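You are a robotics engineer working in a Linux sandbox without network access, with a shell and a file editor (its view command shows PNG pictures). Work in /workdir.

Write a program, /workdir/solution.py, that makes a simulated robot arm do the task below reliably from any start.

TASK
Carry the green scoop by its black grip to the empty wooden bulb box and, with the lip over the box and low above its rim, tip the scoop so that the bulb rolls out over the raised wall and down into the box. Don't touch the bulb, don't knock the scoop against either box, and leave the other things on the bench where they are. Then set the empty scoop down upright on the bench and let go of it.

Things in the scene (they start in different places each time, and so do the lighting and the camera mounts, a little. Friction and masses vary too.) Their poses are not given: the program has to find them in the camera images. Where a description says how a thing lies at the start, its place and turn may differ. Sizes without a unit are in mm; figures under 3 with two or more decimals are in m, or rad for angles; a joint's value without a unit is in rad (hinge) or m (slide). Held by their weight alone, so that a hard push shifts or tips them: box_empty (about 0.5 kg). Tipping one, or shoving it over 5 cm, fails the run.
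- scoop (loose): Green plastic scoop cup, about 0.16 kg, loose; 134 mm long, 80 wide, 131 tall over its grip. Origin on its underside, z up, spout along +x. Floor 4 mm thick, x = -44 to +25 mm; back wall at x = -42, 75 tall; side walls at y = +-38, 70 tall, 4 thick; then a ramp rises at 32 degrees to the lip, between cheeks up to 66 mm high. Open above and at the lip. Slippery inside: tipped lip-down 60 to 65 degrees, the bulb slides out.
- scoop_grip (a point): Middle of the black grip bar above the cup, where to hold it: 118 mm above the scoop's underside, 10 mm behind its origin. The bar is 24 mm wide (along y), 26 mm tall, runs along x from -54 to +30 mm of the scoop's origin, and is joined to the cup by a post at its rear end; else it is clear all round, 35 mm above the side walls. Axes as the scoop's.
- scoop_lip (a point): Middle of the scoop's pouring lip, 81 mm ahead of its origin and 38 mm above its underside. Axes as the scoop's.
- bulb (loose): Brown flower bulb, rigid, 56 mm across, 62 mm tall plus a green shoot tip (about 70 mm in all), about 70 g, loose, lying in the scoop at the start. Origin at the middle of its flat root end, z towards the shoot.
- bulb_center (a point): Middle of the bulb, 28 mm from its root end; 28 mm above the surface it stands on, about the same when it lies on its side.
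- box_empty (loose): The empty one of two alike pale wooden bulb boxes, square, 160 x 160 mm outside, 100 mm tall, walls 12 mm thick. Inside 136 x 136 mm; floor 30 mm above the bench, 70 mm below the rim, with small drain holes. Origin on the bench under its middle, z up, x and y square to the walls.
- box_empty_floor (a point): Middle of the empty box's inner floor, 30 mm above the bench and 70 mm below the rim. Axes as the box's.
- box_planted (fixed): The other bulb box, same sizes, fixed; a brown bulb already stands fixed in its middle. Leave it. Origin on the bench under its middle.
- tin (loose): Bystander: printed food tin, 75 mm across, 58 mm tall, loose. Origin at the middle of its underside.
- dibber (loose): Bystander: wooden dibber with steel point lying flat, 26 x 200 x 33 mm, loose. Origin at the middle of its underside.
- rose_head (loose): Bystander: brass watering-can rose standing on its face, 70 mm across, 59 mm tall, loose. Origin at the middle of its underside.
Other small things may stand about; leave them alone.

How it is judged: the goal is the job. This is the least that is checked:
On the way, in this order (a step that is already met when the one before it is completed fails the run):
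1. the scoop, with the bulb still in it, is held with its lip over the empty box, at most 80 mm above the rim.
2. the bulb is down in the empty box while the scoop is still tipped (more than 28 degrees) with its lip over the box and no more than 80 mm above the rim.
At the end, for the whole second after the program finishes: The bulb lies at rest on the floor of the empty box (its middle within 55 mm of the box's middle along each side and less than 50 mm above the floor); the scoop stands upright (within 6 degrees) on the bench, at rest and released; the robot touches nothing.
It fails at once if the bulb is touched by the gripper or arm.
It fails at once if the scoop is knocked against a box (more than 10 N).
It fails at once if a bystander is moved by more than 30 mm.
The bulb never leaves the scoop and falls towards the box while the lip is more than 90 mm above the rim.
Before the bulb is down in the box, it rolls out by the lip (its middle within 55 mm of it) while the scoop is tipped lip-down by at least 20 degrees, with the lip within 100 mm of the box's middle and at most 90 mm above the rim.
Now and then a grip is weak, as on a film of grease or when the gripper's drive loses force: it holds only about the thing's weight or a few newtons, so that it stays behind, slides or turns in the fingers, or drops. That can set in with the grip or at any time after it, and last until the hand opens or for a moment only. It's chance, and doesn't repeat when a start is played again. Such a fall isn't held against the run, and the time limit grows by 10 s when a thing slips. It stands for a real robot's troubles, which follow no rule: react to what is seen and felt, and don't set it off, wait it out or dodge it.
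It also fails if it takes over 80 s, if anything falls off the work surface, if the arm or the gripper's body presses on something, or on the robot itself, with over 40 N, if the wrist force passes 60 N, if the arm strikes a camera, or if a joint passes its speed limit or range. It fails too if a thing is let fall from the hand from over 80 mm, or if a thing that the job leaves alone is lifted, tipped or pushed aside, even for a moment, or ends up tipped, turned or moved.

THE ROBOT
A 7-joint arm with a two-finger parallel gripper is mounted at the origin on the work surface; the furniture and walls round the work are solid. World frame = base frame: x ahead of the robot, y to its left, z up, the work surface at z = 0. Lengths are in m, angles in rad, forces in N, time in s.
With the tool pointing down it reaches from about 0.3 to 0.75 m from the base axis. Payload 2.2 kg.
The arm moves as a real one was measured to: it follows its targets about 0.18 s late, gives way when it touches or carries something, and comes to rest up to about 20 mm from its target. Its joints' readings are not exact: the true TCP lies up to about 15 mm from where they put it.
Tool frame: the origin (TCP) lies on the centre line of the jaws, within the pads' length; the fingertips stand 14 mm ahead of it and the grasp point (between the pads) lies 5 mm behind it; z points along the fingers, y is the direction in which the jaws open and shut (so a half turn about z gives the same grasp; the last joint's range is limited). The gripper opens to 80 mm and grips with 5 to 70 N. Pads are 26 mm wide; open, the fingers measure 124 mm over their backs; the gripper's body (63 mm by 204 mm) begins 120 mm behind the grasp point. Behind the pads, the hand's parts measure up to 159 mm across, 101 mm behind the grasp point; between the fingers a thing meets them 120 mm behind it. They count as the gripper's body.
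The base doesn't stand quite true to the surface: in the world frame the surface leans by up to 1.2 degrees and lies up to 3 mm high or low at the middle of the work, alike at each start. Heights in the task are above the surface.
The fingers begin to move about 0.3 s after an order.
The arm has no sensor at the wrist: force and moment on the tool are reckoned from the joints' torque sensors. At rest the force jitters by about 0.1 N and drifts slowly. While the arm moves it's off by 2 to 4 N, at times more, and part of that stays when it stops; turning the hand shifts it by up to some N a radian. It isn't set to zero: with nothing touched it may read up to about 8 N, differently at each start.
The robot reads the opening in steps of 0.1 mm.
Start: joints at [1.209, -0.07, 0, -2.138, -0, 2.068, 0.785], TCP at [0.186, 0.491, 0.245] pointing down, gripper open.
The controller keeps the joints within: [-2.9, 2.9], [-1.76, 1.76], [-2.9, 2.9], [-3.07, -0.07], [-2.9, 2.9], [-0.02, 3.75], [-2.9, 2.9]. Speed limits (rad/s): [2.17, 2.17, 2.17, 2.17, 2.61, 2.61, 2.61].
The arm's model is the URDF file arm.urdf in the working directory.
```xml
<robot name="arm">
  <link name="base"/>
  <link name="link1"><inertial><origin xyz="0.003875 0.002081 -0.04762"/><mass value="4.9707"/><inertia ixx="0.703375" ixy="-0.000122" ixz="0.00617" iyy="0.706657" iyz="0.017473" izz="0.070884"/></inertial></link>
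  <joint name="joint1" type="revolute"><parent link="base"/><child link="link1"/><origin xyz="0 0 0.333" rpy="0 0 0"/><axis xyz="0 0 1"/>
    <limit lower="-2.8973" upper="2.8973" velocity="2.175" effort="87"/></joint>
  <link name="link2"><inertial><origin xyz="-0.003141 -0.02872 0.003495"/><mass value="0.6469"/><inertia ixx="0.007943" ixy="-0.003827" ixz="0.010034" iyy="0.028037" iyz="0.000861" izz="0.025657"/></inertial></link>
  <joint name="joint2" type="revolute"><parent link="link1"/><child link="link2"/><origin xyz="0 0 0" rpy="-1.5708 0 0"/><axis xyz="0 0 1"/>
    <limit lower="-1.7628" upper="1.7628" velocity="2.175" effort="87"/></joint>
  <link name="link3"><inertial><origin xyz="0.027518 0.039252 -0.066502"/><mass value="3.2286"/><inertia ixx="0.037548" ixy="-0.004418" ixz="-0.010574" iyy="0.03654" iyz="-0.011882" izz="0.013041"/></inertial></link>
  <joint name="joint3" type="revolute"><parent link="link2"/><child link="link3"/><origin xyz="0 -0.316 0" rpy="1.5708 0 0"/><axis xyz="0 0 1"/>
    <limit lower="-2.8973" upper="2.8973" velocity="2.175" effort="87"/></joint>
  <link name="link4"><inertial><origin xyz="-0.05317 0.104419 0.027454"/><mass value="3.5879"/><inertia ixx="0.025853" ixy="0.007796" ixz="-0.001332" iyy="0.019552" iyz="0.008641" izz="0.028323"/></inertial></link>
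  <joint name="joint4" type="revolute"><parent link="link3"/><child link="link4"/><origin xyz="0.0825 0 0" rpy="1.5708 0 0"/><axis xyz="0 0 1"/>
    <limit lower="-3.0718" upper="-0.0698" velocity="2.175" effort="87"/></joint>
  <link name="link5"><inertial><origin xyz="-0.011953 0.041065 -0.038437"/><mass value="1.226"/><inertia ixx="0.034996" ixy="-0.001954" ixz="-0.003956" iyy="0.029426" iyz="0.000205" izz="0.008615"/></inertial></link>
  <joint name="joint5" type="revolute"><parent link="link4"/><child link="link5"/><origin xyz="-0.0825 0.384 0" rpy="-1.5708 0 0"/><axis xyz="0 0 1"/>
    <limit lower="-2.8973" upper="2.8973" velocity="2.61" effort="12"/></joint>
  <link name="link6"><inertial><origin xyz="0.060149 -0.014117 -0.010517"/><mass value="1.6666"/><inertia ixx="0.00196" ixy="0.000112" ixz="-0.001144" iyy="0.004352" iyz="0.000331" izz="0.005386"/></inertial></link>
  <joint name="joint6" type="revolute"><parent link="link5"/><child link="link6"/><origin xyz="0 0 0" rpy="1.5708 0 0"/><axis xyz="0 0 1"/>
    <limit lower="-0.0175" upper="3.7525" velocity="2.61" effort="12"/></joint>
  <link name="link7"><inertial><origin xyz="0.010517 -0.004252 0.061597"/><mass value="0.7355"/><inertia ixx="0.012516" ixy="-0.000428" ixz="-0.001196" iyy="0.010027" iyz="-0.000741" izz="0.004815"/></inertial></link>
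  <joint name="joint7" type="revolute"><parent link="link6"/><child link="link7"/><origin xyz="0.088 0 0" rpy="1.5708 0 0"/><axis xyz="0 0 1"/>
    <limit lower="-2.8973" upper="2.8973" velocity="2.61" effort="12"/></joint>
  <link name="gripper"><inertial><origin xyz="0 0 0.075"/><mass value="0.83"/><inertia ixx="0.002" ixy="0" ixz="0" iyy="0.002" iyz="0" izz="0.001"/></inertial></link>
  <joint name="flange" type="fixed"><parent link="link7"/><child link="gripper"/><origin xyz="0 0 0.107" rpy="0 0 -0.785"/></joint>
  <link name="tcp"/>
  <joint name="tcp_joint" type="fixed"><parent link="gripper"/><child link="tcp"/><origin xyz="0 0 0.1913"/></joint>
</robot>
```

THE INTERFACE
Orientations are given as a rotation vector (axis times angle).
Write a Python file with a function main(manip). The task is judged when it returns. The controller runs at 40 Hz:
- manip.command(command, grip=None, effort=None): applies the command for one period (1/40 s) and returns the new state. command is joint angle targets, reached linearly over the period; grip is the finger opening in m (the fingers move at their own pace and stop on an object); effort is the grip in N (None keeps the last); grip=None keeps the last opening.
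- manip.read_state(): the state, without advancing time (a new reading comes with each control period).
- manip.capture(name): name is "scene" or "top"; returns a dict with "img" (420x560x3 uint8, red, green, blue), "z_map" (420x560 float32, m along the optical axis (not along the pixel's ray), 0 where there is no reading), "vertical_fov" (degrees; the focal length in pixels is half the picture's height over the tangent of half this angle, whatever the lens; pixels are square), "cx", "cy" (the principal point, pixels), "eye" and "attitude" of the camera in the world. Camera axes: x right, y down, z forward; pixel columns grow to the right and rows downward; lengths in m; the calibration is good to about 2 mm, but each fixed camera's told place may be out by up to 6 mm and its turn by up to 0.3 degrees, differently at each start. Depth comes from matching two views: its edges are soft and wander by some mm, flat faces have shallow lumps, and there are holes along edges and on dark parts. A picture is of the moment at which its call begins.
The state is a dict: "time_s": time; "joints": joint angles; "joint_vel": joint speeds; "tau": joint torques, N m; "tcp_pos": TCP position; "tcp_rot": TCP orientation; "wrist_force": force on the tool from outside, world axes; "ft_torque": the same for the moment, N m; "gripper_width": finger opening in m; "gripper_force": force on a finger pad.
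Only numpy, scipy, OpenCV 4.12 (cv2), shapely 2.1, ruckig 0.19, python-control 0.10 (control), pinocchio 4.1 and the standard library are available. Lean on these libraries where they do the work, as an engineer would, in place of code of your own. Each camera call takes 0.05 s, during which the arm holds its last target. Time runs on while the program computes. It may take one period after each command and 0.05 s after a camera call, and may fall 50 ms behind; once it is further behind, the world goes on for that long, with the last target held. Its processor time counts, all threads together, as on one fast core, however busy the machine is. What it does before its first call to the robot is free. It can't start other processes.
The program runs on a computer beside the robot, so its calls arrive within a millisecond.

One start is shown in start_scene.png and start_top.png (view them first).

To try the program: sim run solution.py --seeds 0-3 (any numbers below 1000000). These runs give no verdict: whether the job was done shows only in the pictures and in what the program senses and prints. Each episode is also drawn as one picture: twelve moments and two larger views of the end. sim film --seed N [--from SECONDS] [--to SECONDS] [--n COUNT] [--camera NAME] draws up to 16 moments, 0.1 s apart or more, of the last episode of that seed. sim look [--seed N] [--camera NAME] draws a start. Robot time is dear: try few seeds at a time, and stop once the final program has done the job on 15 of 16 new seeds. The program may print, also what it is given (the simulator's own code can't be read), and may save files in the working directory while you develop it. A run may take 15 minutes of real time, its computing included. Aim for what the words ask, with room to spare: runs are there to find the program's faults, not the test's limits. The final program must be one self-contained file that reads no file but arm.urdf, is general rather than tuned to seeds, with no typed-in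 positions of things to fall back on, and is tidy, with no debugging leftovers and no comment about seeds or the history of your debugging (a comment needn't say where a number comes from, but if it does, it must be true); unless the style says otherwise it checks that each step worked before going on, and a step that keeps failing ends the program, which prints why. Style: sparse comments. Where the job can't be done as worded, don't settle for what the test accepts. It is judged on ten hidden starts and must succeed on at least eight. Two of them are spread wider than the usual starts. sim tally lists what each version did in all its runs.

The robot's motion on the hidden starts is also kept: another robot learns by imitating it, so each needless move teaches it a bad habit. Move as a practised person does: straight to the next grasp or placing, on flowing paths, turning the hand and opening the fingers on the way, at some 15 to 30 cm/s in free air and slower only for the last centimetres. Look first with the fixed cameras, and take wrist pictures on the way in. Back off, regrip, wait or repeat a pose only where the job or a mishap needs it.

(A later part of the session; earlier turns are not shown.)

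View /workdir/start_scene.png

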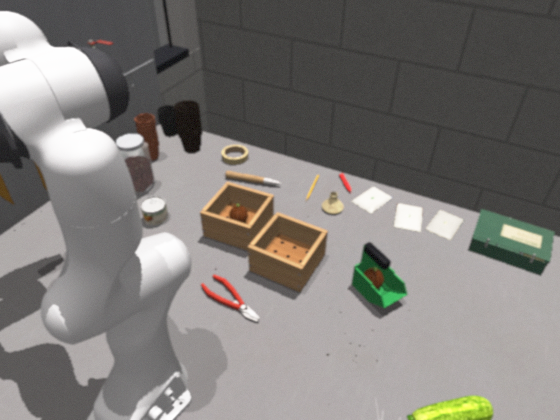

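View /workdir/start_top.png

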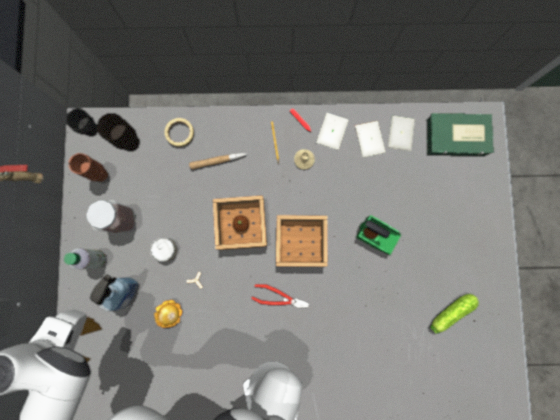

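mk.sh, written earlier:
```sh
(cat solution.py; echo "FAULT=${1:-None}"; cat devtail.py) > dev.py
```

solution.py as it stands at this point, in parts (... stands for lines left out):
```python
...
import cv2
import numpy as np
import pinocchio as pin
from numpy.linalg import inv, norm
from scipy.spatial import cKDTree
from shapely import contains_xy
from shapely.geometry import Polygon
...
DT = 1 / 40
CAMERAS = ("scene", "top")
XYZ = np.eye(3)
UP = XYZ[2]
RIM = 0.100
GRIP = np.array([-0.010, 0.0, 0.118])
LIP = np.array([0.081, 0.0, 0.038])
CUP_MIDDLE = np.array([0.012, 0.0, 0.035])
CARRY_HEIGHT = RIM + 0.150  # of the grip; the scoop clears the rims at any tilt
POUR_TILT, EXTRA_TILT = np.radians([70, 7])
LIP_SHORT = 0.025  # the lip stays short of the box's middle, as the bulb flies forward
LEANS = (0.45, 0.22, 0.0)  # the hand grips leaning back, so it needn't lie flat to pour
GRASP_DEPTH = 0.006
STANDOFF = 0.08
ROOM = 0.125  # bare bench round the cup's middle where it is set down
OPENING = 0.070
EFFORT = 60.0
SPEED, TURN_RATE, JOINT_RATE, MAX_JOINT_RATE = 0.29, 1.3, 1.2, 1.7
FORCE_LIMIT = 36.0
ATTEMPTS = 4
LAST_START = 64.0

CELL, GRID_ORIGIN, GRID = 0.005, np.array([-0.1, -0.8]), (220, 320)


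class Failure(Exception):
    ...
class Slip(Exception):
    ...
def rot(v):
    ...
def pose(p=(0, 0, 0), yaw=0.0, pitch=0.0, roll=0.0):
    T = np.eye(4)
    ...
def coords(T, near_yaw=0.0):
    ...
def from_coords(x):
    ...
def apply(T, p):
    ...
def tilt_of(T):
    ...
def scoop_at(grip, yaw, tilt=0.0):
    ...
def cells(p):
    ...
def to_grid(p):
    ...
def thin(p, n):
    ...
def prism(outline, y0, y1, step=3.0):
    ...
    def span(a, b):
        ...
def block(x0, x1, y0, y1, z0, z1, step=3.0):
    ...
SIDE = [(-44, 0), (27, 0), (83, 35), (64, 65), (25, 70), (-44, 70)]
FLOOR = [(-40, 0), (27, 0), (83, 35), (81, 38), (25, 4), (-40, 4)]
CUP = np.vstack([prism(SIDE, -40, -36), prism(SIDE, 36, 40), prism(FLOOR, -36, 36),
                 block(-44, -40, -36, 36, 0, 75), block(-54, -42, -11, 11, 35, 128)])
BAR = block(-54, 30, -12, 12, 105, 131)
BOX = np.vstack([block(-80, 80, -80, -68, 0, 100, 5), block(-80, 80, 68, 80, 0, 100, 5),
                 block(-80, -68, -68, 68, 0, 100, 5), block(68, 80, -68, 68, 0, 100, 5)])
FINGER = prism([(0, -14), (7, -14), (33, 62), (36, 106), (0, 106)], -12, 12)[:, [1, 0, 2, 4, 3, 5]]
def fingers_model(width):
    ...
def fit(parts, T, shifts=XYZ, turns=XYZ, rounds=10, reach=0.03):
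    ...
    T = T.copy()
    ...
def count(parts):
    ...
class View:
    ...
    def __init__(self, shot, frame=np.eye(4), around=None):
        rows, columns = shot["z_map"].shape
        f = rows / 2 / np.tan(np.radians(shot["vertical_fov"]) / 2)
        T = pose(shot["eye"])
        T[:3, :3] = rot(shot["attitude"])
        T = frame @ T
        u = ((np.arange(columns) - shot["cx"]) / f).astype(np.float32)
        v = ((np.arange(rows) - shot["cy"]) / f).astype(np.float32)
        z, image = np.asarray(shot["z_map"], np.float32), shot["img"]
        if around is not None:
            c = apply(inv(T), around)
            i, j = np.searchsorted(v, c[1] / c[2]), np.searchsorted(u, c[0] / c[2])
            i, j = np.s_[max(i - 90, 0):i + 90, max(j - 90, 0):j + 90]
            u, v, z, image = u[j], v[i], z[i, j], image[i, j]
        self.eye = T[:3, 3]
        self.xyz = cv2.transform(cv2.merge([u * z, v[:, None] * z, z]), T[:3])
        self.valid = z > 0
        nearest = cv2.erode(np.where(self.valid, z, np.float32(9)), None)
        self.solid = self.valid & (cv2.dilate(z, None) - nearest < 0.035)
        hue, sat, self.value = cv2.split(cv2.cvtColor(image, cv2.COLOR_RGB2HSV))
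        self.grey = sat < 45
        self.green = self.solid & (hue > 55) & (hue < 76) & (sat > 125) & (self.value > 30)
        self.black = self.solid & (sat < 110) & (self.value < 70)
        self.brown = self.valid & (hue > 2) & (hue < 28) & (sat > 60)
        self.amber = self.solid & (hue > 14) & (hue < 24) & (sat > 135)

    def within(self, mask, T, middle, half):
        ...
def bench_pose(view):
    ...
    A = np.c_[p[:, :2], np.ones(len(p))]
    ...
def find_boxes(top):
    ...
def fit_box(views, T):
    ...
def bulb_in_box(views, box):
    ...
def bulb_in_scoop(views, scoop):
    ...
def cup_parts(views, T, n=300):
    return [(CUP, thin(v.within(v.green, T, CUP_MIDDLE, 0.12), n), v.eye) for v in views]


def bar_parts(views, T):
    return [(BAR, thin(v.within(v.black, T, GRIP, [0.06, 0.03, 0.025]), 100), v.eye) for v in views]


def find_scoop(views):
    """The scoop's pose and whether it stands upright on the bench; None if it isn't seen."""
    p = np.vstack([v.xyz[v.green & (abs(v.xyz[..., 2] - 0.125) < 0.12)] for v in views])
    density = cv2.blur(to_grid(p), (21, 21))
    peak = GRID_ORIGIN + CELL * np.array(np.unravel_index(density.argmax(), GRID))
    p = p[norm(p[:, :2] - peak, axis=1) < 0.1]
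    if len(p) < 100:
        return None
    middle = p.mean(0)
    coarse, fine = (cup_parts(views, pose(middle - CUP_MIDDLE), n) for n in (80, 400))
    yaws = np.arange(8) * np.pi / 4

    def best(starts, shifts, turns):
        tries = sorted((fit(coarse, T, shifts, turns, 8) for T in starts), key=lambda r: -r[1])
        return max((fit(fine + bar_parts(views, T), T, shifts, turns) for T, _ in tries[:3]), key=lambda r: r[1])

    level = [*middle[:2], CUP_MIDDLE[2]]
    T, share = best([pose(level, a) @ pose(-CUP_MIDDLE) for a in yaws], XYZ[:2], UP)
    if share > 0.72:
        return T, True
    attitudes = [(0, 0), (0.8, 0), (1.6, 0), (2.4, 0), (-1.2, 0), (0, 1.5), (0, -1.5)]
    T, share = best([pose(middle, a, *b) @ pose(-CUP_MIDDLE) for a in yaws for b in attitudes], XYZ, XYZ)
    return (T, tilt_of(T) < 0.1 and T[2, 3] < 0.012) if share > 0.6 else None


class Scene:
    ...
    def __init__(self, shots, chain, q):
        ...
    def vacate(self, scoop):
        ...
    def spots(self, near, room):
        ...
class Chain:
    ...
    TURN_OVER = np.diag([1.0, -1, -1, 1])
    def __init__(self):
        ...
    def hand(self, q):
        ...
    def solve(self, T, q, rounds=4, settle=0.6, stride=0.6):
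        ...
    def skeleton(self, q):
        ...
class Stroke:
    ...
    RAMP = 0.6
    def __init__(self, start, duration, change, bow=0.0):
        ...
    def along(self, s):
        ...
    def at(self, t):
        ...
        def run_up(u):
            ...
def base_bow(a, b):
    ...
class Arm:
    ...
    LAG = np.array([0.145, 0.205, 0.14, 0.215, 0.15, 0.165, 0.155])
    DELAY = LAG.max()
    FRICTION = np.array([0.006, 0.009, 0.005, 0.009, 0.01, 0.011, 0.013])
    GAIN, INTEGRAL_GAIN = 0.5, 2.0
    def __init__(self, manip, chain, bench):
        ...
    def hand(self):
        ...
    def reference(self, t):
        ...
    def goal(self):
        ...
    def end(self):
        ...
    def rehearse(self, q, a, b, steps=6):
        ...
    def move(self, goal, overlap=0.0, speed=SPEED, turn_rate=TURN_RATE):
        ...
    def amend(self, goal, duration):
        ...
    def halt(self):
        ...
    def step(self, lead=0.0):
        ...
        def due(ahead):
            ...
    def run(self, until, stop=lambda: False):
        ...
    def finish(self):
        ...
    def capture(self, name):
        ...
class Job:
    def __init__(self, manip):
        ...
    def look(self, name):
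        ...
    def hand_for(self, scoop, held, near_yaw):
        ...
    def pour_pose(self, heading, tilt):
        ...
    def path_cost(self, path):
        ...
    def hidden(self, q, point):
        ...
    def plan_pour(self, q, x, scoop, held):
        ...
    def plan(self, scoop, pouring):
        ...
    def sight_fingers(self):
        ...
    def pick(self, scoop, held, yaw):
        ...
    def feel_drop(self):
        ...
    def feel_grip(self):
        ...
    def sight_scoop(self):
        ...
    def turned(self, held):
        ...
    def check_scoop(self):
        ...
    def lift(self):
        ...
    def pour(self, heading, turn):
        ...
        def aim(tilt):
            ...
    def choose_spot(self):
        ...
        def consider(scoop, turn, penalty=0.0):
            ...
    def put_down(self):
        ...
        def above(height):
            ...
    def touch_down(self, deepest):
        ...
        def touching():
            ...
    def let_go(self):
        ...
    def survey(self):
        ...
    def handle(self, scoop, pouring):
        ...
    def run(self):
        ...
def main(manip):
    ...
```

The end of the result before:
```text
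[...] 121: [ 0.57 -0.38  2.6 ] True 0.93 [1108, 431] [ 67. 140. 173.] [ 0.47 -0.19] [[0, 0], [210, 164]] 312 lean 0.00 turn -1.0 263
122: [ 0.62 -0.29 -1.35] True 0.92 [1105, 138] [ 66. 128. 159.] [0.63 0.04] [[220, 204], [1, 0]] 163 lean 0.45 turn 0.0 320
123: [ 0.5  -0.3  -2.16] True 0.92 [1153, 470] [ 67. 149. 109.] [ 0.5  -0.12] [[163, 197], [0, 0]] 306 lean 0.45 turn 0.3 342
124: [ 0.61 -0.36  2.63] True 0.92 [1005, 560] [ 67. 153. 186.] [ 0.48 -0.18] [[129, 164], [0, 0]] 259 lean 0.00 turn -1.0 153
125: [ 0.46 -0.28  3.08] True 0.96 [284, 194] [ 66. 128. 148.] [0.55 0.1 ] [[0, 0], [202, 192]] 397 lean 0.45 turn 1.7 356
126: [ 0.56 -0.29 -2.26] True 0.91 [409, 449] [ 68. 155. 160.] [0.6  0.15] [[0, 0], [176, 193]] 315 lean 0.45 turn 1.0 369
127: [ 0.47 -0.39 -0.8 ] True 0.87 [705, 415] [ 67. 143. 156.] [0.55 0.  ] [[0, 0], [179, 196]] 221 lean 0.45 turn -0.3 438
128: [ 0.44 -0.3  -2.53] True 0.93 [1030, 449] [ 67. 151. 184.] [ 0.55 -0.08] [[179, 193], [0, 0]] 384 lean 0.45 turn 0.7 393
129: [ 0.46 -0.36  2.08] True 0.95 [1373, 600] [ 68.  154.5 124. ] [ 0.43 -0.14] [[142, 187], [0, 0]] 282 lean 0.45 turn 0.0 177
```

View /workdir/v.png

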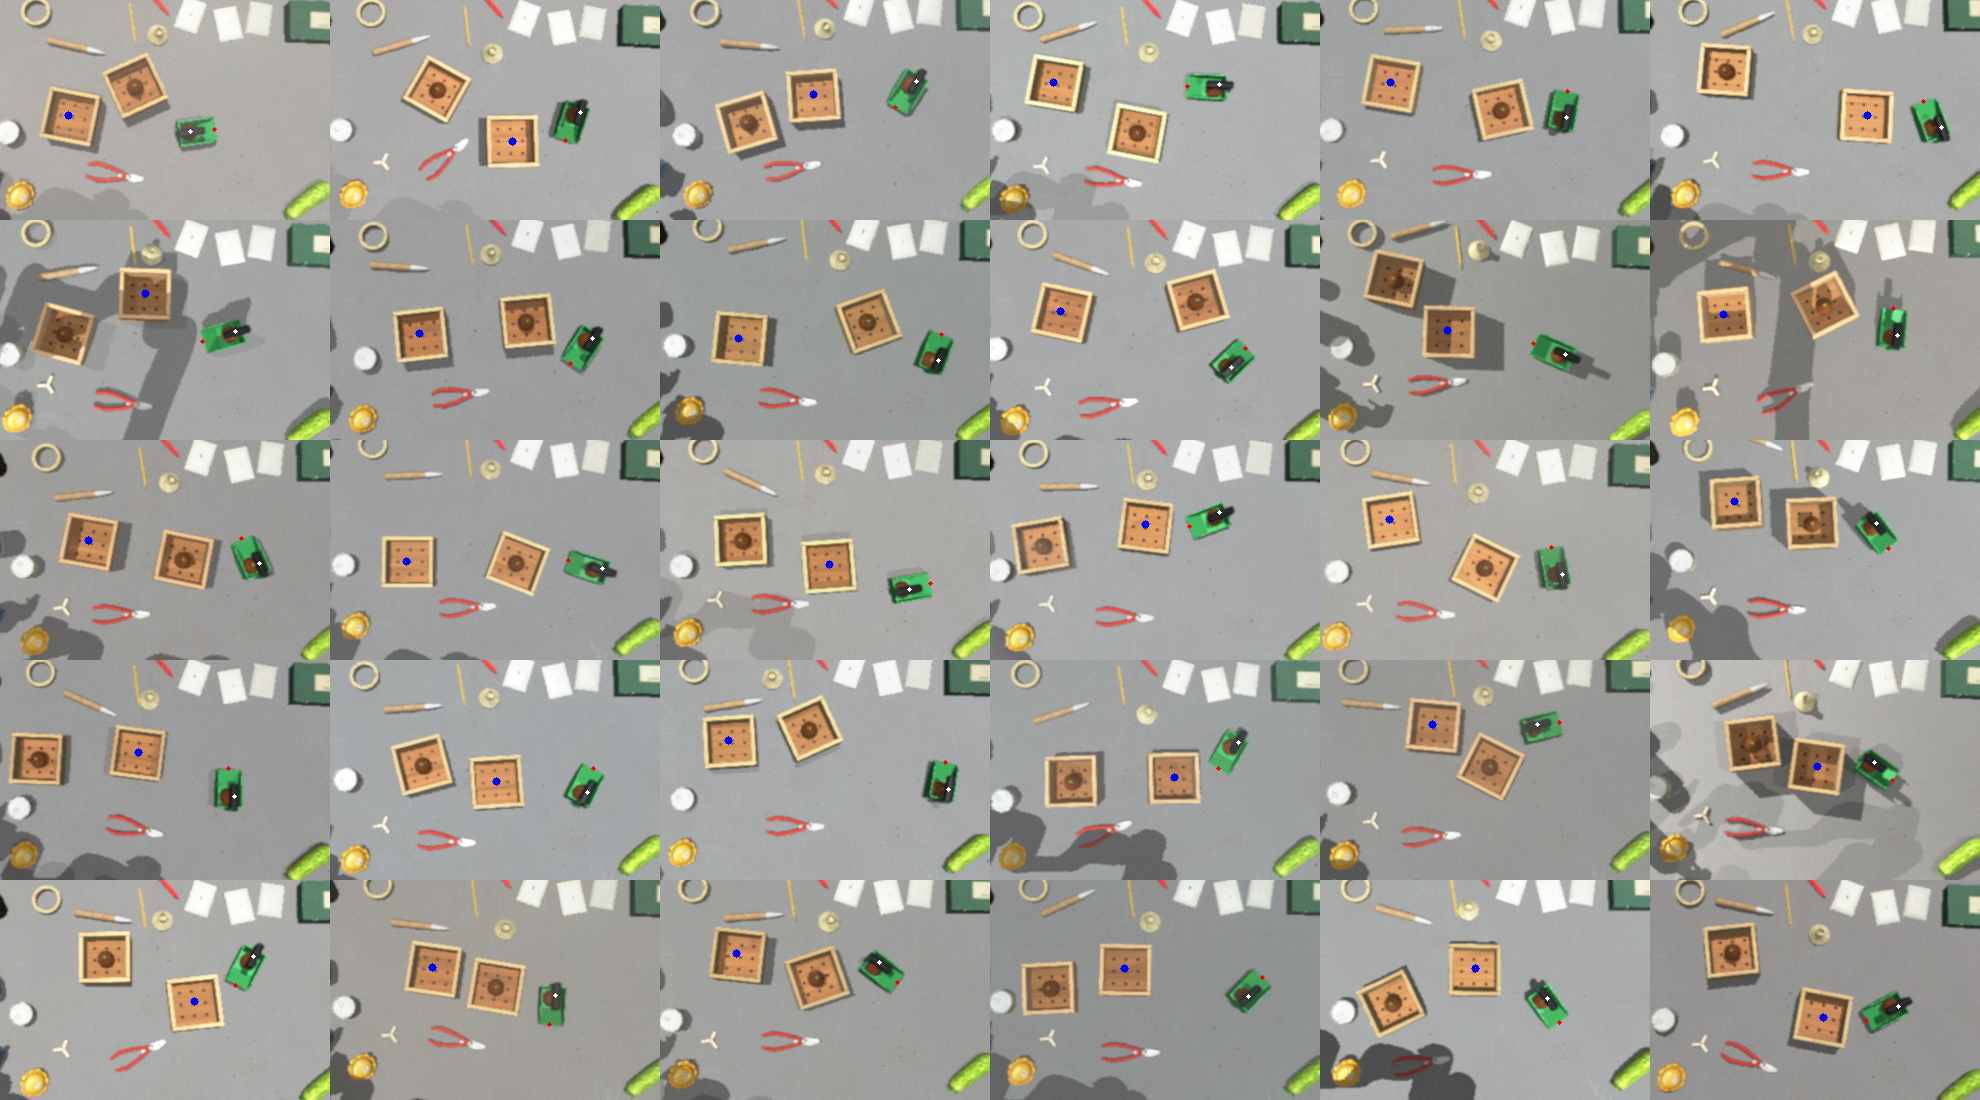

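```bash
cd /workdir; python3 - <<'E'
exec(open('ed.py').read())
rep("(hue > 55) & (hue < 76) & (sat > 125)","(hue > 55) & (hue < 74) & (sat > 85)")
rep("(sat > 135)","(sat > 105)")
rep("(sat < 110) & (self.value < 70)","(sat < 85) & (self.value < 90)")
between("def find_scoop(views):","    coarse, fine =",'''def find_scoop(views):
    """The scoop's pose and whether it stands upright on the bench; None if it isn't seen."""
    green = np.vstack([v.xyz[v.green & (abs(v.xyz[..., 2] - 0.125) < 0.12)] for v in views])
    for _ in range(3):
        density = cv2.blur(to_grid(green), (21, 21))
        peak = GRID_ORIGIN + CELL * np.array(np.unravel_index(density.argmax(), GRID))
        patch = norm(green[:, :2] - peak, axis=1) < 0.1
        found = fit_scoop(views, green[patch].mean(0)) if patch.sum() > 100 else None
        if found:
            return found
        green = green[~patch]
    return None


def fit_scoop(views, middle):
''')
rep("if share > 0.6 else None","if share > 0.7 else None")
rep("    if share > 0.72:\n","    if share > 0.75:\n")
save()
E
cat >> off4.py <<'E'
# what the fit makes of the green tin
for nm,f in F[::6]:
    d=pickle.load(open(f,'rb'));j=Job(M(d));V=j.scene.views
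    g=np.vstack([v.xyz[v.green] for v in V]);g=g[(g[:,0]>.7)&(g[:,1]<-.45)]
    print(nm,len(g),len(g)>100 and fit_scoop(V,g.mean(0)))
E
OMP_NUM_THREADS=1 OPENBLAS_NUM_THREADS=1 python3 off4.py | cut -c1-75
```

```text
s0 [ 0.4  -0.25 -0.64] True 0.92 [1191, 523] [ 67. 152. 176.] [ 0.5  -0.09]
s1 [ 0.58 -0.33 -2.53] True 0.88 [1050, 536] [ 66.  154.  150.5] [ 0.59 -0.
s2 [ 0.37 -0.46 -0.72] True 0.89 [1437, 530] [ 67.  152.  157.5] [0.57 0.  
s3 [ 0.41 -0.33  0.1 ] True 0.89 [1051, 564] [ 67. 152. 186.] [ 0.53 -0.05]
s4 [ 0.53 -0.34 -2.39] True 0.92 [1087, 495] [ 67. 156. 177.] [ 0.58 -0.14]
s5 [ 0.53 -0.47  1.07] True 0.92 [1411, 581] [ 68. 154. 157.] [0.49 0.11] [
s6 [ 0.44 -0.36  1.84] True 0.92 [1475, 622] [ 67.  129.  150.5] [0.62 0.21
s7 [ 0.62 -0.28  2.02] True 0.91 [1221, 614] [ 68. 156. 163.] [0.53 0.02] [
s8 [ 0.58 -0.3   2.65] True 0.89 [1039, 605] [ 67.  152.  187.5] [0.49 0.2 
s9 [ 0.55 -0.29 -0.56] True 0.90 [1110, 464] [ 67. 152. 183.] [ 0.52 -0.1 ]
s10 [ 0.47 -0.35 -1.1 ] True 0.85 [1318, 449] [ 67. 138. 161.] [0.49 0.06] 
s11 [ 0.51 -0.31  0.87] True 0.91 [1121, 592] [ 68. 153. 144.] [0.45 0.03] 
100: [ 0.44 -0.22 -1.45] True 0.90 [1277, 442] [ 66.  117.  170.5] [0.48 0.
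101: [ 0.5  -0.38  2.83] True 0.90 [1010, 600] [ 67. 152. 143.] [ 0.41 -0.1
102: [ 0.56 -0.36  2.55] True 0.90 [1180, 608] [ 67. 132. 155.] [ 0.54 -0.0
103: [ 0.59 -0.31  1.53] True 0.90 [1157, 584] [ 68. 156. 181.] [0.6  0.21]
104: [ 0.47 -0.34 -0.26] True 0.88 [1038, 535] [ 68. 152. 158.] [0.57 0.2 ]
105: [ 0.43 -0.47  0.29] True 0.90 [1170, 628] [ 67. 155. 170.] [ 0.46 -0.2
106: [ 0.5  -0.33  1.89] True 0.92 [1378, 626] [ 68. 154. 150.] [ 0.62 -0.0
107: [ 0.46 -0.39  2.51] True 0.90 [1309, 638] [ 68. 157. 146.] [0.5  0.14]
108: [ 0.41 -0.44 -0.39] True 0.88 [1210, 514] [ 68. 156. 155.] [0.46 0.17]
109: [ 0.41 -0.34 -0.79] True 0.87 [706, 518] [ 68. 151. 169.] [0.57 0.19] 
110: [ 0.44 -0.35  1.17] True 0.93 [1240, 626] [ 67. 152. 124.] [0.5 0. ] [
111: [ 0.49 -0.34 -0.15] True 0.89 [1036, 582] [ 68. 141. 125.] [0.56 0.19]
112: [ 0.47 -0.37  0.38] True 0.89 [1066, 610] [ 68. 154. 152.] [0.54 0.16]
113: [ 0.44 -0.43  1.3 ] True 0.91 [1371, 609] [ 68. 133. 154.] [0.44 0.17]
114: [ 0.37 -0.36 -1.36] True 0.88 [1606, 526] [ 68. 154. 180.] [ 0.44 -0.1
115: [ 0.61 -0.29  1.92] True 0.91 [1148, 652] [ 68. 153. 184.] [ 0.58 -0.0
116: [ 0.45 -0.35  0.17] True 0.88 [982, 403] [ 65. 115. 161.] [0.6  0.17] 
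117: [ 0.57 -0.29 -2.49] True 0.88 [900, 524] [ 67. 153. 161.] [0.64 0.16] 
118: [ 0.43 -0.33  0.01] True 0.88 [973, 529] [ 68. 157. 158.] [ 0.55 -0.03
119: [ 0.43 -0.4  -0.52] True 0.87 [1238, 514] [ 68. 154. 184.] [ 0.46 -0.1
120: [ 0.44 -0.51 -0.24] True 0.90 [1198, 558] [ 68. 156. 154.] [0.58 0.17]
121: [ 0.57 -0.38  2.6 ] True 0.91 [1198, 575] [ 67. 138. 172.] [ 0.47 -0.1
122: [ 0.62 -0.3  -1.36] True 0.88 [1165, 412] [ 66. 121. 155.] [0.63 0.04]
123: [ 0.5  -0.3  -2.16] True 0.91 [1244, 540] [ 67. 146. 109.] [ 0.5  -0.1
124: [ 0.61 -0.36  2.63] True 0.90 [1068, 619] [ 67. 152. 184.] [ 0.48 -0.1
125: [ 0.45 -0.28  3.08] True 0.90 [615, 474] [ 66. 124. 148.] [0.55 0.1 ] 
126: [ 0.56 -0.29 -2.27] True 0.90 [1076, 492] [ 68.  155.  155.5] [0.6  0.
127: [ 0.47 -0.39 -0.8 ] True 0.88 [1226, 529] [ 67. 139. 147.] [0.55 0.  ]
128: [ 0.44 -0.3  -2.53] True 0.89 [1113, 506] [ 67.  150.5 184. ] [ 0.55 -
129: [ 0.46 -0.35  2.08] True 0.93 [1484, 670] [ 68. 153. 124.] [ 0.43 -0.1
s0 22 False
s6 88 False
100: 173 (array([[ 0.06, -0.99, -0.14,  0.71],
       [ 0.98,  0.03,  0.21, -0.66],
       [-0.2 , -0.15,  0.97,  0.  ],
       [ 0.  ,  0.  ,  0.  ,  1.  ]]), np.False_)
106: 127 (array([[-0.02, -1.  , -0.04,  0.79],
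       [-1.  ,  0.02, -0.08, -0.59],
       [ 0.08,  0.04, -1.  ,  0.06],
       [ 0.  ,  0.  ,  0.  ,  1.  ]]), np.False_)
112: 207 (array([[-0.04, -1.  ,  0.08,  0.78],
       [-0.99,  0.03, -0.09, -0.59],
       [ 0.09, -0.09, -0.99,  0.06],
       [ 0.  ,  0.  ,  0.  ,  1.  ]]), np.False_)
118: 44 False
124: 106 None
```

```bash
cd /workdir; python3 - <<'E'
exec(open('ed.py').read())
rep("    for _ in range(3):\n        density","    green = green[norm(green[:, :2], axis=1) < REACH]\n    for _ in range(3):\n        density")
rep("FORCE_LIMIT = 36.0","REACH = 0.86\nFORCE_LIMIT = 36.0")
save()
E
rm -f data/r_*; sh mk.sh "('pour',0.0,0.7,0.03,True)"; sim run dev.py --seeds 101-101; sh mk.sh; sim run dev.py --seeds 116-125
```

```text
seed 101: ran (25.01 s, 1.08 s of it while the program computed)
  peaks (forces smoothed over 0.04 s; joint_speed as a share of its limit): {'wrist_N': 5.57, 'joint_speed': 0.47}
  printed:
    0.5 plan lean 0.22 spin -1.52 [202.4  40. ] [ 496.9 -375.2    0. ] [162.4  -0.    0. ] 
    4.5 sight_fingers [ 9.8 12.2 -1.4] n=[250, 0] s=0.93
    7.2 sight_scoop [ 27.3  -9.4 -82. ] 0 n=[220] s=0.93
    slip at 7.3 s: the scoop has moved in the fingers
    9.1 survey [ 497.2 -375.5    0. ] [163.7  -0.    0. ] True False True 
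    9.2 plan lean 0.22 spin -0.29 [203.7  40. ] [ 497.2 -375.5    0. ] [163.7  -0.    0. ] 
    10.4 sight_fingers [ 0.2 -1.1 -0.1] n=[250, 1] s=0.92
    12.9 sight_scoop [0.1 2.8 0.6] 0 n=[220] s=0.96
    13.4 sight_scoop [-2.4  5.4  0.6] 0 n=[220] s=0.93
    15.0 sight_scoop [-8.7  2.9  6.6] 0 n=[220] s=0.95
    16.1 sight_scoop [-4.8  1.1 14.8] 0 n=[103, 220] s=0.90
    17.0 sight_scoop [-4.1 -1.2 13.8] 0 n=[31, 220] s=0.96
    18.3 choose_spot [ 311.  -415.2] 
    20.5 sight_scoop [-0.   3.   0.2] 0 n=[220] s=0.96
    21.0 touch_down -0.1 
    23.4 survey [ 315. -420.    0.] [-154.2    0.     0. ] True True False 
    done: the bulb is in the box and the scoop stands on the bench
    data/r_41_-16.pkl
seed 101 drawn, picture: /workdir/pics/film_64_101.png
1 run
seed 116: ran (23.24 s, 1.24 s of it while the program computed)
  peaks (forces smoothed over 0.04 s; joint_speed as a share of its limit): {'wrist_N': 9.83, 'joint_speed': 0.38}
  printed:
    0.7 plan lean 0.45 spin -1.04 [109.6 100. ] [ 449.6 -353.7    0. ] [ 9.6 -0.   0. ] 
    4.5 sight_fingers [-2.1  5.7 -0.5] n=[250, 177] s=0.95
    slip at 6.6 s: the fingers have lost their force
    6.6 sight_scoop [-3.3 -0.6 -4.5] 0 n=[220] s=0.97
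    6.9 sight_scoop [ 1.9 -0.6 -2. ] 0 n=[220] s=0.98
    7.3 touch_down 4.2 
    9.0 survey [ 441.8 -350.8    0. ] [10.4 -0.   0. ] True False True 
    9.1 plan lean 0.45 spin 0.01 [110.4 100. ] [ 441.8 -350.8    0. ] [10.4 -0.   0. ] 
    9.5 sight_fingers [-0.5  3.1  0.1] n=[250, 195] s=0.94
    12.3 sight_scoop [ 5.2 -1.7  2. ] 0 n=[220] s=0.97
    13.5 sight_scoop [ 4.2 -3.3  4.8] 0 n=[220] s=0.91
    15.1 sight_scoop [ 7.7 -1.2  1.6] 0 n=[220] s=0.90
    16.2 sight_scoop [18.   3.2  2.5] 0 n=[220] s=0.95
    16.5 choose_spot [ 636.  -271.3] 
    18.9 sight_scoop [ 7.3 -5.9  3.1] 0 n=[220] s=0.96
    19.4 touch_down 8.2 
    21.6 survey [ 640.  -274.1    0. ] [70.5 -0.   0. ] True True False 
    done: the bulb is in the box and the scoop stands on the bench
    data/r_59_17.pkl
seed 117: ran (18.18 s, 0.88 s of it while the program computed)
  peaks (forces smoothed over 0.04 s; joint_speed as a share of its limit): {'wrist_N': 4.42, 'joint_speed': 0.39}
  printed:
    0.7 plan lean 0.45 spin -0.54 [-81.6  60. ] [ 565.3 -288.     0. ] [-141.6    0.     0. ] 
    4.3 sight_fingers [-1.9  8.8 -1.8] n=[250, 206] s=0.84
    7.0 sight_scoop [-0.4  0.6  0.8] 0 n=[220] s=0.93
    8.5 sight_scoop [-5.   7.9  4.7] 0 n=[220] s=0.92
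    10.1 sight_scoop [-1.9  7.5  5.1] 0 n=[220] s=0.90
    11.2 sight_scoop [-0.5  0.8 12. ] 0 n=[177] s=0.90
    11.4 choose_spot [ 578.3 -308.1] 
    13.8 sight_scoop [-4.4  1.1  2.9] 0 n=[220] s=0.93
    14.2 touch_down 6.2 
    16.6 survey [ 581.6 -313.1    0. ] [-80.5   0.    0. ] True True False 
    done: the bulb is in the box and the scoop stands on the bench
    data/r_63_16.pkl
seed 118: ran (16.74 s, 0.92 s of it while the program computed)
  peaks (forces smoothed over 0.04 s; joint_speed as a share of its limit): {'wrist_N': 4.64, 'joint_speed': 0.46}
  printed:
    0.7 plan lean 0.45 spin -1.21 [60.1 60. ] [ 430.6 -327.     0. ] [ 0.1 -0.   0. ] 
    4.4 sight_fingers [-6.4  4.8 -3. ] n=[250, 250] s=0.93
    7.0 sight_scoop [6.2 0.9 1.9] 0 n=[220] s=0.95
    7.4 sight_scoop [ 4.9 -2.4  0.1] 0 n=[220] s=0.93
    9.0 sight_scoop [ 6.4  0.  -4.5] 0 n=[220] s=0.98
    10.1 sight_scoop [13.7  4.7 -2.5] 0 n=[220] s=0.95
    10.3 choose_spot [ 614.  -310.4] 
    12.3 sight_scoop [ 7.8 -4.2  0.9] 0 n=[220] s=0.97
    12.7 touch_down 5.6 
    15.1 survey [ 618.8 -312.3    0. ] [61.5 -0.   0. ] True True False 
    done: the bulb is in the box and the scoop stands on the bench
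    data/r_55_-2.pkl
seed 119: ran (17.94 s, 0.94 s of it while the program computed)
  peaks (forces smoothed over 0.04 s; joint_speed as a share of its limit): {'wrist_N': 4.56, 'joint_speed': 0.46}
  printed:
    0.5 plan lean 0.22 spin -1.74 [ 69.7 100. ] [ 428.1 -403.2    0. ] [-30.3   0.    0. ] 
    4.5 sight_fingers [-0.7  3.8 -0.5] n=[250, 0] s=0.95
    7.2 sight_scoop [4.6 4.7 1.8] 0 n=[220] s=0.95
    8.4 sight_scoop [10.4  0.3  3. ] 0 n=[220] s=0.94
    9.9 sight_scoop [11.7  0.6  1.2] 0 n=[220] s=0.95
    11.0 sight_scoop [13.2  6.3  1.4] 0 n=[220] s=0.95
    11.3 choose_spot [ 509.6 -365.9] 
    13.5 sight_scoop [10.   0.6  3.4] 0 n=[220] s=0.96
    13.9 touch_down 6.6 
    16.2 survey [ 511.1 -370.2    0. ] [30.1 -0.   0. ] True True False 
    done: the bulb is in the box and the scoop stands on the bench
    data/r_46_-12.pkl
seed 120: ran (18.65 s, 0.47 s of it while the program computed)
  peaks (forces smoothed over 0.04 s; joint_speed as a share of its limit): {'wrist_N': 5.24, 'joint_speed': 0.48}
  printed:
    0.3 plan lean 0.45 spin -1.45 [106. 120.] [ 435.7 -513.8    0. ] [-14.   0.   0.] 
    4.7 sight_fingers [-0.1 -2.2  0.2] n=[250, 202] s=0.97
    7.3 sight_scoop [4.1 5.3 2.3] 0 n=[220] s=0.98
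    9.0 sight_scoop [ 8.1 -0.3  0.3] 0 n=[220] s=0.93
    10.6 sight_scoop [10.5 -0.  -0.2] 0 n=[220] s=0.95
    11.7 sight_scoop [17.4  4.3  0.6] 0 n=[220] s=0.96
    11.9 choose_spot [ 443.3 -191.5] 
    14.4 sight_scoop [10.5 -8.6  3.2] 0 n=[220] s=0.95
    14.8 touch_down 6.2 
    17.1 survey [ 446.2 -200.2    0. ] [105.5  -0.    0. ] True True False 
    done: the bulb is in the box and the scoop stands on the bench
    data/r_58_17.pkl
seed 121: ran (17.37 s, 0.54 s of it while the program computed)
  peaks (forces smoothed over 0.04 s; joint_speed as a share of its limit): {'wrist_N': 5.31, 'joint_speed': 0.42}
  printed:
    0.4 plan lean 0.0 spin -1.74 [249.8 100. ] [ 574.  -384.4    0. ] [149.8  -0.    0. ] 
    4.4 sight_fingers [1.7 5.2 0. ] n=[250, 0] s=0.95
    7.0 sight_scoop [-1.5  2.9  2.8] 0 n=[220] s=0.93
    8.0 sight_scoop [1.2 3.6 1.5] 0 n=[220] s=0.90
    9.6 sight_scoop [-0.7  1.6  6.2] 0 n=[220] s=0.94
    10.6 sight_scoop [ 3.1 -4.   9.6] 0 n=[220] s=0.94
    10.9 choose_spot [ 484.1 -428.7] 
    12.9 sight_scoop [5.2 0.5 3. ] 0 n=[220] s=0.97
    13.3 touch_down 2.5 
    15.8 survey [ 486.3 -431.3    0. ] [-110.2    0.     0. ] True True False 
    done: the bulb is in the box and the scoop stands on the bench
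    data/r_47_-18.pkl
seed 122: ran (18.2 s, 0.92 s of it while the program computed)
  peaks (forces smoothed over 0.04 s; joint_speed as a share of its limit): {'wrist_N': 4.78, 'joint_speed': 0.33}
  printed:
    0.6 plan lean 0.45 spin 0.58 [-77.8   0. ] [ 621.8 -295.     0. ] [-77.8   0.    0. ] 
    4.5 sight_fingers [-3.1  8.3 -4.1] n=[250, 2] s=0.92
    7.1 sight_scoop [-5.3 -3.2  1.4] 0 n=[220] s=0.95
    8.2 sight_scoop [-1.7  1.6  6.2] 0 n=[220] s=0.91
    9.8 sight_scoop [-0.1  0.1  4.7] 0 n=[220] s=0.94
    10.8 sight_scoop [-0.8 -3.7  1.5] 0 n=[220] s=0.88
    11.1 choose_spot [ 537.5 -428.3] 
    13.5 sight_scoop [ 2.3 -2.9  2.2] 0 n=[220] s=0.94
    13.9 touch_down 0.8 
    16.6 survey [ 539.4 -432.9    0. ] [-76.8   0.    0. ] True True False 
    done: the bulb is in the box and the scoop stands on the bench
    data/r_62_4.pkl
seed 123: ran (16.59 s, 0.44 s of it while the program computed)
  peaks (forces smoothed over 0.04 s; joint_speed as a share of its limit): {'wrist_N': 5.4, 'joint_speed': 0.43}
  printed:
    0.3 plan lean 0.45 spin -0.24 [-104.4   20. ] [ 504.2 -298.6    0. ] [-124.4    0.     0. ] 
    3.9 sight_fingers [ 1.7 11.6 -5. ] n=[250, 60] s=0.88
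    6.5 sight_scoop [-3.4 -1.8  1.1] 0 n=[220] s=0.95
    7.2 sight_scoop [-3.4  0.3  2.7] 0 n=[220] s=0.94
    8.7 sight_scoop [-1.6 -0.8  7.7] 0 n=[220] s=0.93
    9.8 sight_scoop [-3.1 -5.2 11. ] 0 n=[220] s=0.96
    10.1 choose_spot [ 503.  -388.4] 
    12.1 sight_scoop [-2.1 -1.3  2.8] 0 n=[220] s=0.96
    12.5 touch_down 4.0 
    15.1 survey [ 506.6 -392.6    0. ] [-103.4    0.     0. ] True True False 
    done: the bulb is in the box and the scoop stands on the bench
    data/r_49_-11.pkl
seed 124: ran (17.0 s, 0.6 s of it while the program computed)
  peaks (forces smoothed over 0.04 s; joint_speed as a share of its limit): {'wrist_N': 5.47, 'joint_speed': 0.53}
  printed:
    0.4 plan lean 0.0 spin 1.42 [ 90.5 -60. ] [ 610.5 -355.8    0. ] [150.5  -0.    0. ] 
    4.3 sight_fingers [ 7.7 11.9  0. ] n=[250, 0] s=0.94
    7.0 sight_scoop [ 0.1 -2.3  2.7] 0 n=[220] s=0.94
    7.4 sight_scoop [-1.  -1.8  5.9] 0 n=[220] s=0.92
    9.0 sight_scoop [-0.4  4.4  4.1] 0 n=[220] s=0.99
    10.1 sight_scoop [ 3.4  9.2 -0.9] 0 n=[220] s=0.98
    10.4 choose_spot [ 472.4 -409.2] 
    12.5 sight_scoop [-1.2 -1.   1.8] 0 n=[220] s=0.94
    12.9 touch_down 2.0 
    15.4 survey [ 476.  -411.7    0. ] [49.8 -0.   0. ] True True False 
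    done: the bulb is in the box and the scoop stands on the bench
    data/r_48_-17.pkl
seed 125: ran (17.73 s, 0.53 s of it while the program computed)
  peaks (forces smoothed over 0.04 s; joint_speed as a share of its limit): {'wrist_N': 4.27, 'joint_speed': 0.36}
  printed:
    0.4 plan lean 0.45 spin -1.28 [276. 100.] [ 453.7 -279.8    0. ] [176.  -0.   0.] 
    4.0 sight_fingers [ 2.4 11.3 -0.7] n=[250, 113] s=0.78
    6.6 sight_scoop [-0.3 -2.5  1.3] 0 n=[220] s=0.94
    7.9 sight_scoop [-4.3  7.6 -2. ] 0 n=[220] s=0.95
    9.5 sight_scoop [-1.8  9.9  2.5] 0 n=[220] s=0.94
    10.6 sight_scoop [0.6 3.9 9.9] 0 n=[220] s=0.97
    10.8 choose_spot [ 578.7 -328.1] 
    13.1 sight_scoop [ 2.8  4.4 -2.5] 0 n=[220] s=0.97
    13.4 touch_down -2.1 
    16.2 survey [ 582.9 -328.6    0. ] [-82.3   0.    0. ] True True False 
    done: the bulb is in the box and the scoop stands on the bench
    data/r_54_10.pkl
seed 116 drawn, picture: /workdir/pics/film_74_116.png
seed 117 drawn, picture: /workdir/pics/film_74_117.png
seed 118 drawn, picture: /workdir/pics/film_74_118.png
seed 119 drawn, picture: /workdir/pics/film_74_119.png
seed 120 drawn, picture: /workdir/pics/film_74_120.png
seed 121 drawn, picture: /workdir/pics/film_74_121.png
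seed 122 drawn, picture: /workdir/pics/film_74_122.png
seed 123 drawn, picture: /workdir/pics/film_74_123.png
seed 124 drawn, picture: /workdir/pics/film_74_124.png
seed 125 drawn, picture: /workdir/pics/film_74_125.png
10 run
```

```bash
cd /workdir; cat > chk.py <<'E'
import pickle,glob,numpy as np,matplotlib; matplotlib.use('Agg'); import matplotlib.pyplot as plt
from solution import *
np.set_printoptions(precision=0,suppress=True,linewidth=200)
ch=Chain();F=sorted(glob.glob('data/r_*'));fig,ax=plt.subplots(4,4,figsize=(22,14));ax=ax.ravel()
for k,f in enumerate(F):
    d=pickle.load(open(f,'rb'));ev=d['ev'];t0=[t for n,t in ev if n=='pour'][-1];t1=[t for n,t in ev if n=='put_down'][-1]
    C=d['cap'];V=lambda c:View(c[2],d['frames'][c[0]])
    b0=fit_box([V(c) for c in C[:2]],d['box']);b1=fit_box([V(c) for c in C[-2:]],d['box'])
    H=lambda st:inv(d['bench'])@ch.hand(np.array(st['joints']))
    tp=[t for n,t in ev if n=='plan'][-1];S0=find_scoop([V(c) for c in C if c[1]['time_s']<=tp][-2:])[0]
    held=inv(H([l[1] for l in d['log'] if l[1]['time_s']>=t0][0]))@S0;o=[]
    for c in C:
        if t0<c[1]['time_s']<=t1:
            E=H(c[1])@held;P=cup_parts([V(c)],E,500)
            if count(P)<150 or tilt_of(E)<.2: continue
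            T,s=fit(P,E);l=apply(T,LIP)-b0[:3,3];y=np.array([T[1,1],-T[0,1],0]);y/=norm(y)
            o.append(np.r_[np.degrees(tilt_of(T)),l@y*1e3,np.cross(y,l)[2]*1e3,(l[2]-RIM)*1e3])
    print(f[7:-4],'tilt/ahead/side/above',*o[:3],'box moved',(b1-b0)[:2,3]*1e3)
    t=[t for n,t in ev if n=='touch_down'][-1];L=[l[1] for l in d['log'] if t-.5<l[1]['time_s']<t+2]
    T=np.array([s['time_s']-t for s in L]);z=np.array([H(s)[2,3] for s in L])
    ax[k].plot(T,[s['wrist_force'][2] for s in L],T,(z-z.min())*1e3,T,[s['gripper_width']*100 for s in L]);ax[k].set_ylim(-8,25);ax[k].grid();ax[k].set_title(f);ax[k].axvline([t for n,t in ev if n=='let_go'][-1]-t)
plt.tight_layout();plt.savefig('v.png',dpi=85)
E
python3 chk.py
```

View /workdir/v.png

View /workdir/pics/film_74_124.png

```text
41_-16 tilt/ahead/side/above [25. -7.  1. 42.] [ 70. -22.   6.  46.] [ 72. -25.  11.  47.] box moved [-1.  0.]
46_-12 tilt/ahead/side/above [ 23. -15.   4.  39.] [ 65. -21.  10.  34.] [ 69. -19.   7.  36.] box moved [-0.  2.]
47_-18 tilt/ahead/side/above [ 27. -12.  -0.  43.] [ 71. -23.   9.  40.] [ 75. -20.   9.  40.] box moved [-0.  0.]
48_-17 tilt/ahead/side/above [ 23. -14.   7.  37.] [ 66. -23.   2.  31.] [ 69. -24.   2.  32.] box moved [0. 1.]
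49_-11 tilt/ahead/side/above [ 23. -14.  -1.  48.] [ 66. -15.   4.  37.] [ 69. -14.   7.  39.] box moved [0. 0.]
54_10 tilt/ahead/side/above [ 25. -18.  -0.  45.] [ 71. -21.   9.  42.] [ 73. -19.  10.  44.] box moved [-1. -1.]
55_-2 tilt/ahead/side/above [ 24. -14.   9.  41.] [ 66. -15.   8.  30.] [ 70. -16.   7.  31.] box moved [ 0. -0.]
58_17 tilt/ahead/side/above [ 25. -15.   2.  40.] [ 67. -14.   9.  30.] [ 71. -15.   8.  33.] box moved [-1.  0.]
59_17 tilt/ahead/side/above [ 24. -12.   1.  39.] [ 64. -17.   9.  26.] [ 66. -14.  10.  27.] box moved [-1.  1.]
62_4 tilt/ahead/side/above [21. -9.  7. 46.] [ 72. -32.   5.  36.] [59. 11. 10. 38.] box moved [0. 0.]
63_16 tilt/ahead/side/above [ 20. -12.   7.  44.] [ 54. -16.   7.  43.] box moved [-0. -1.]
```

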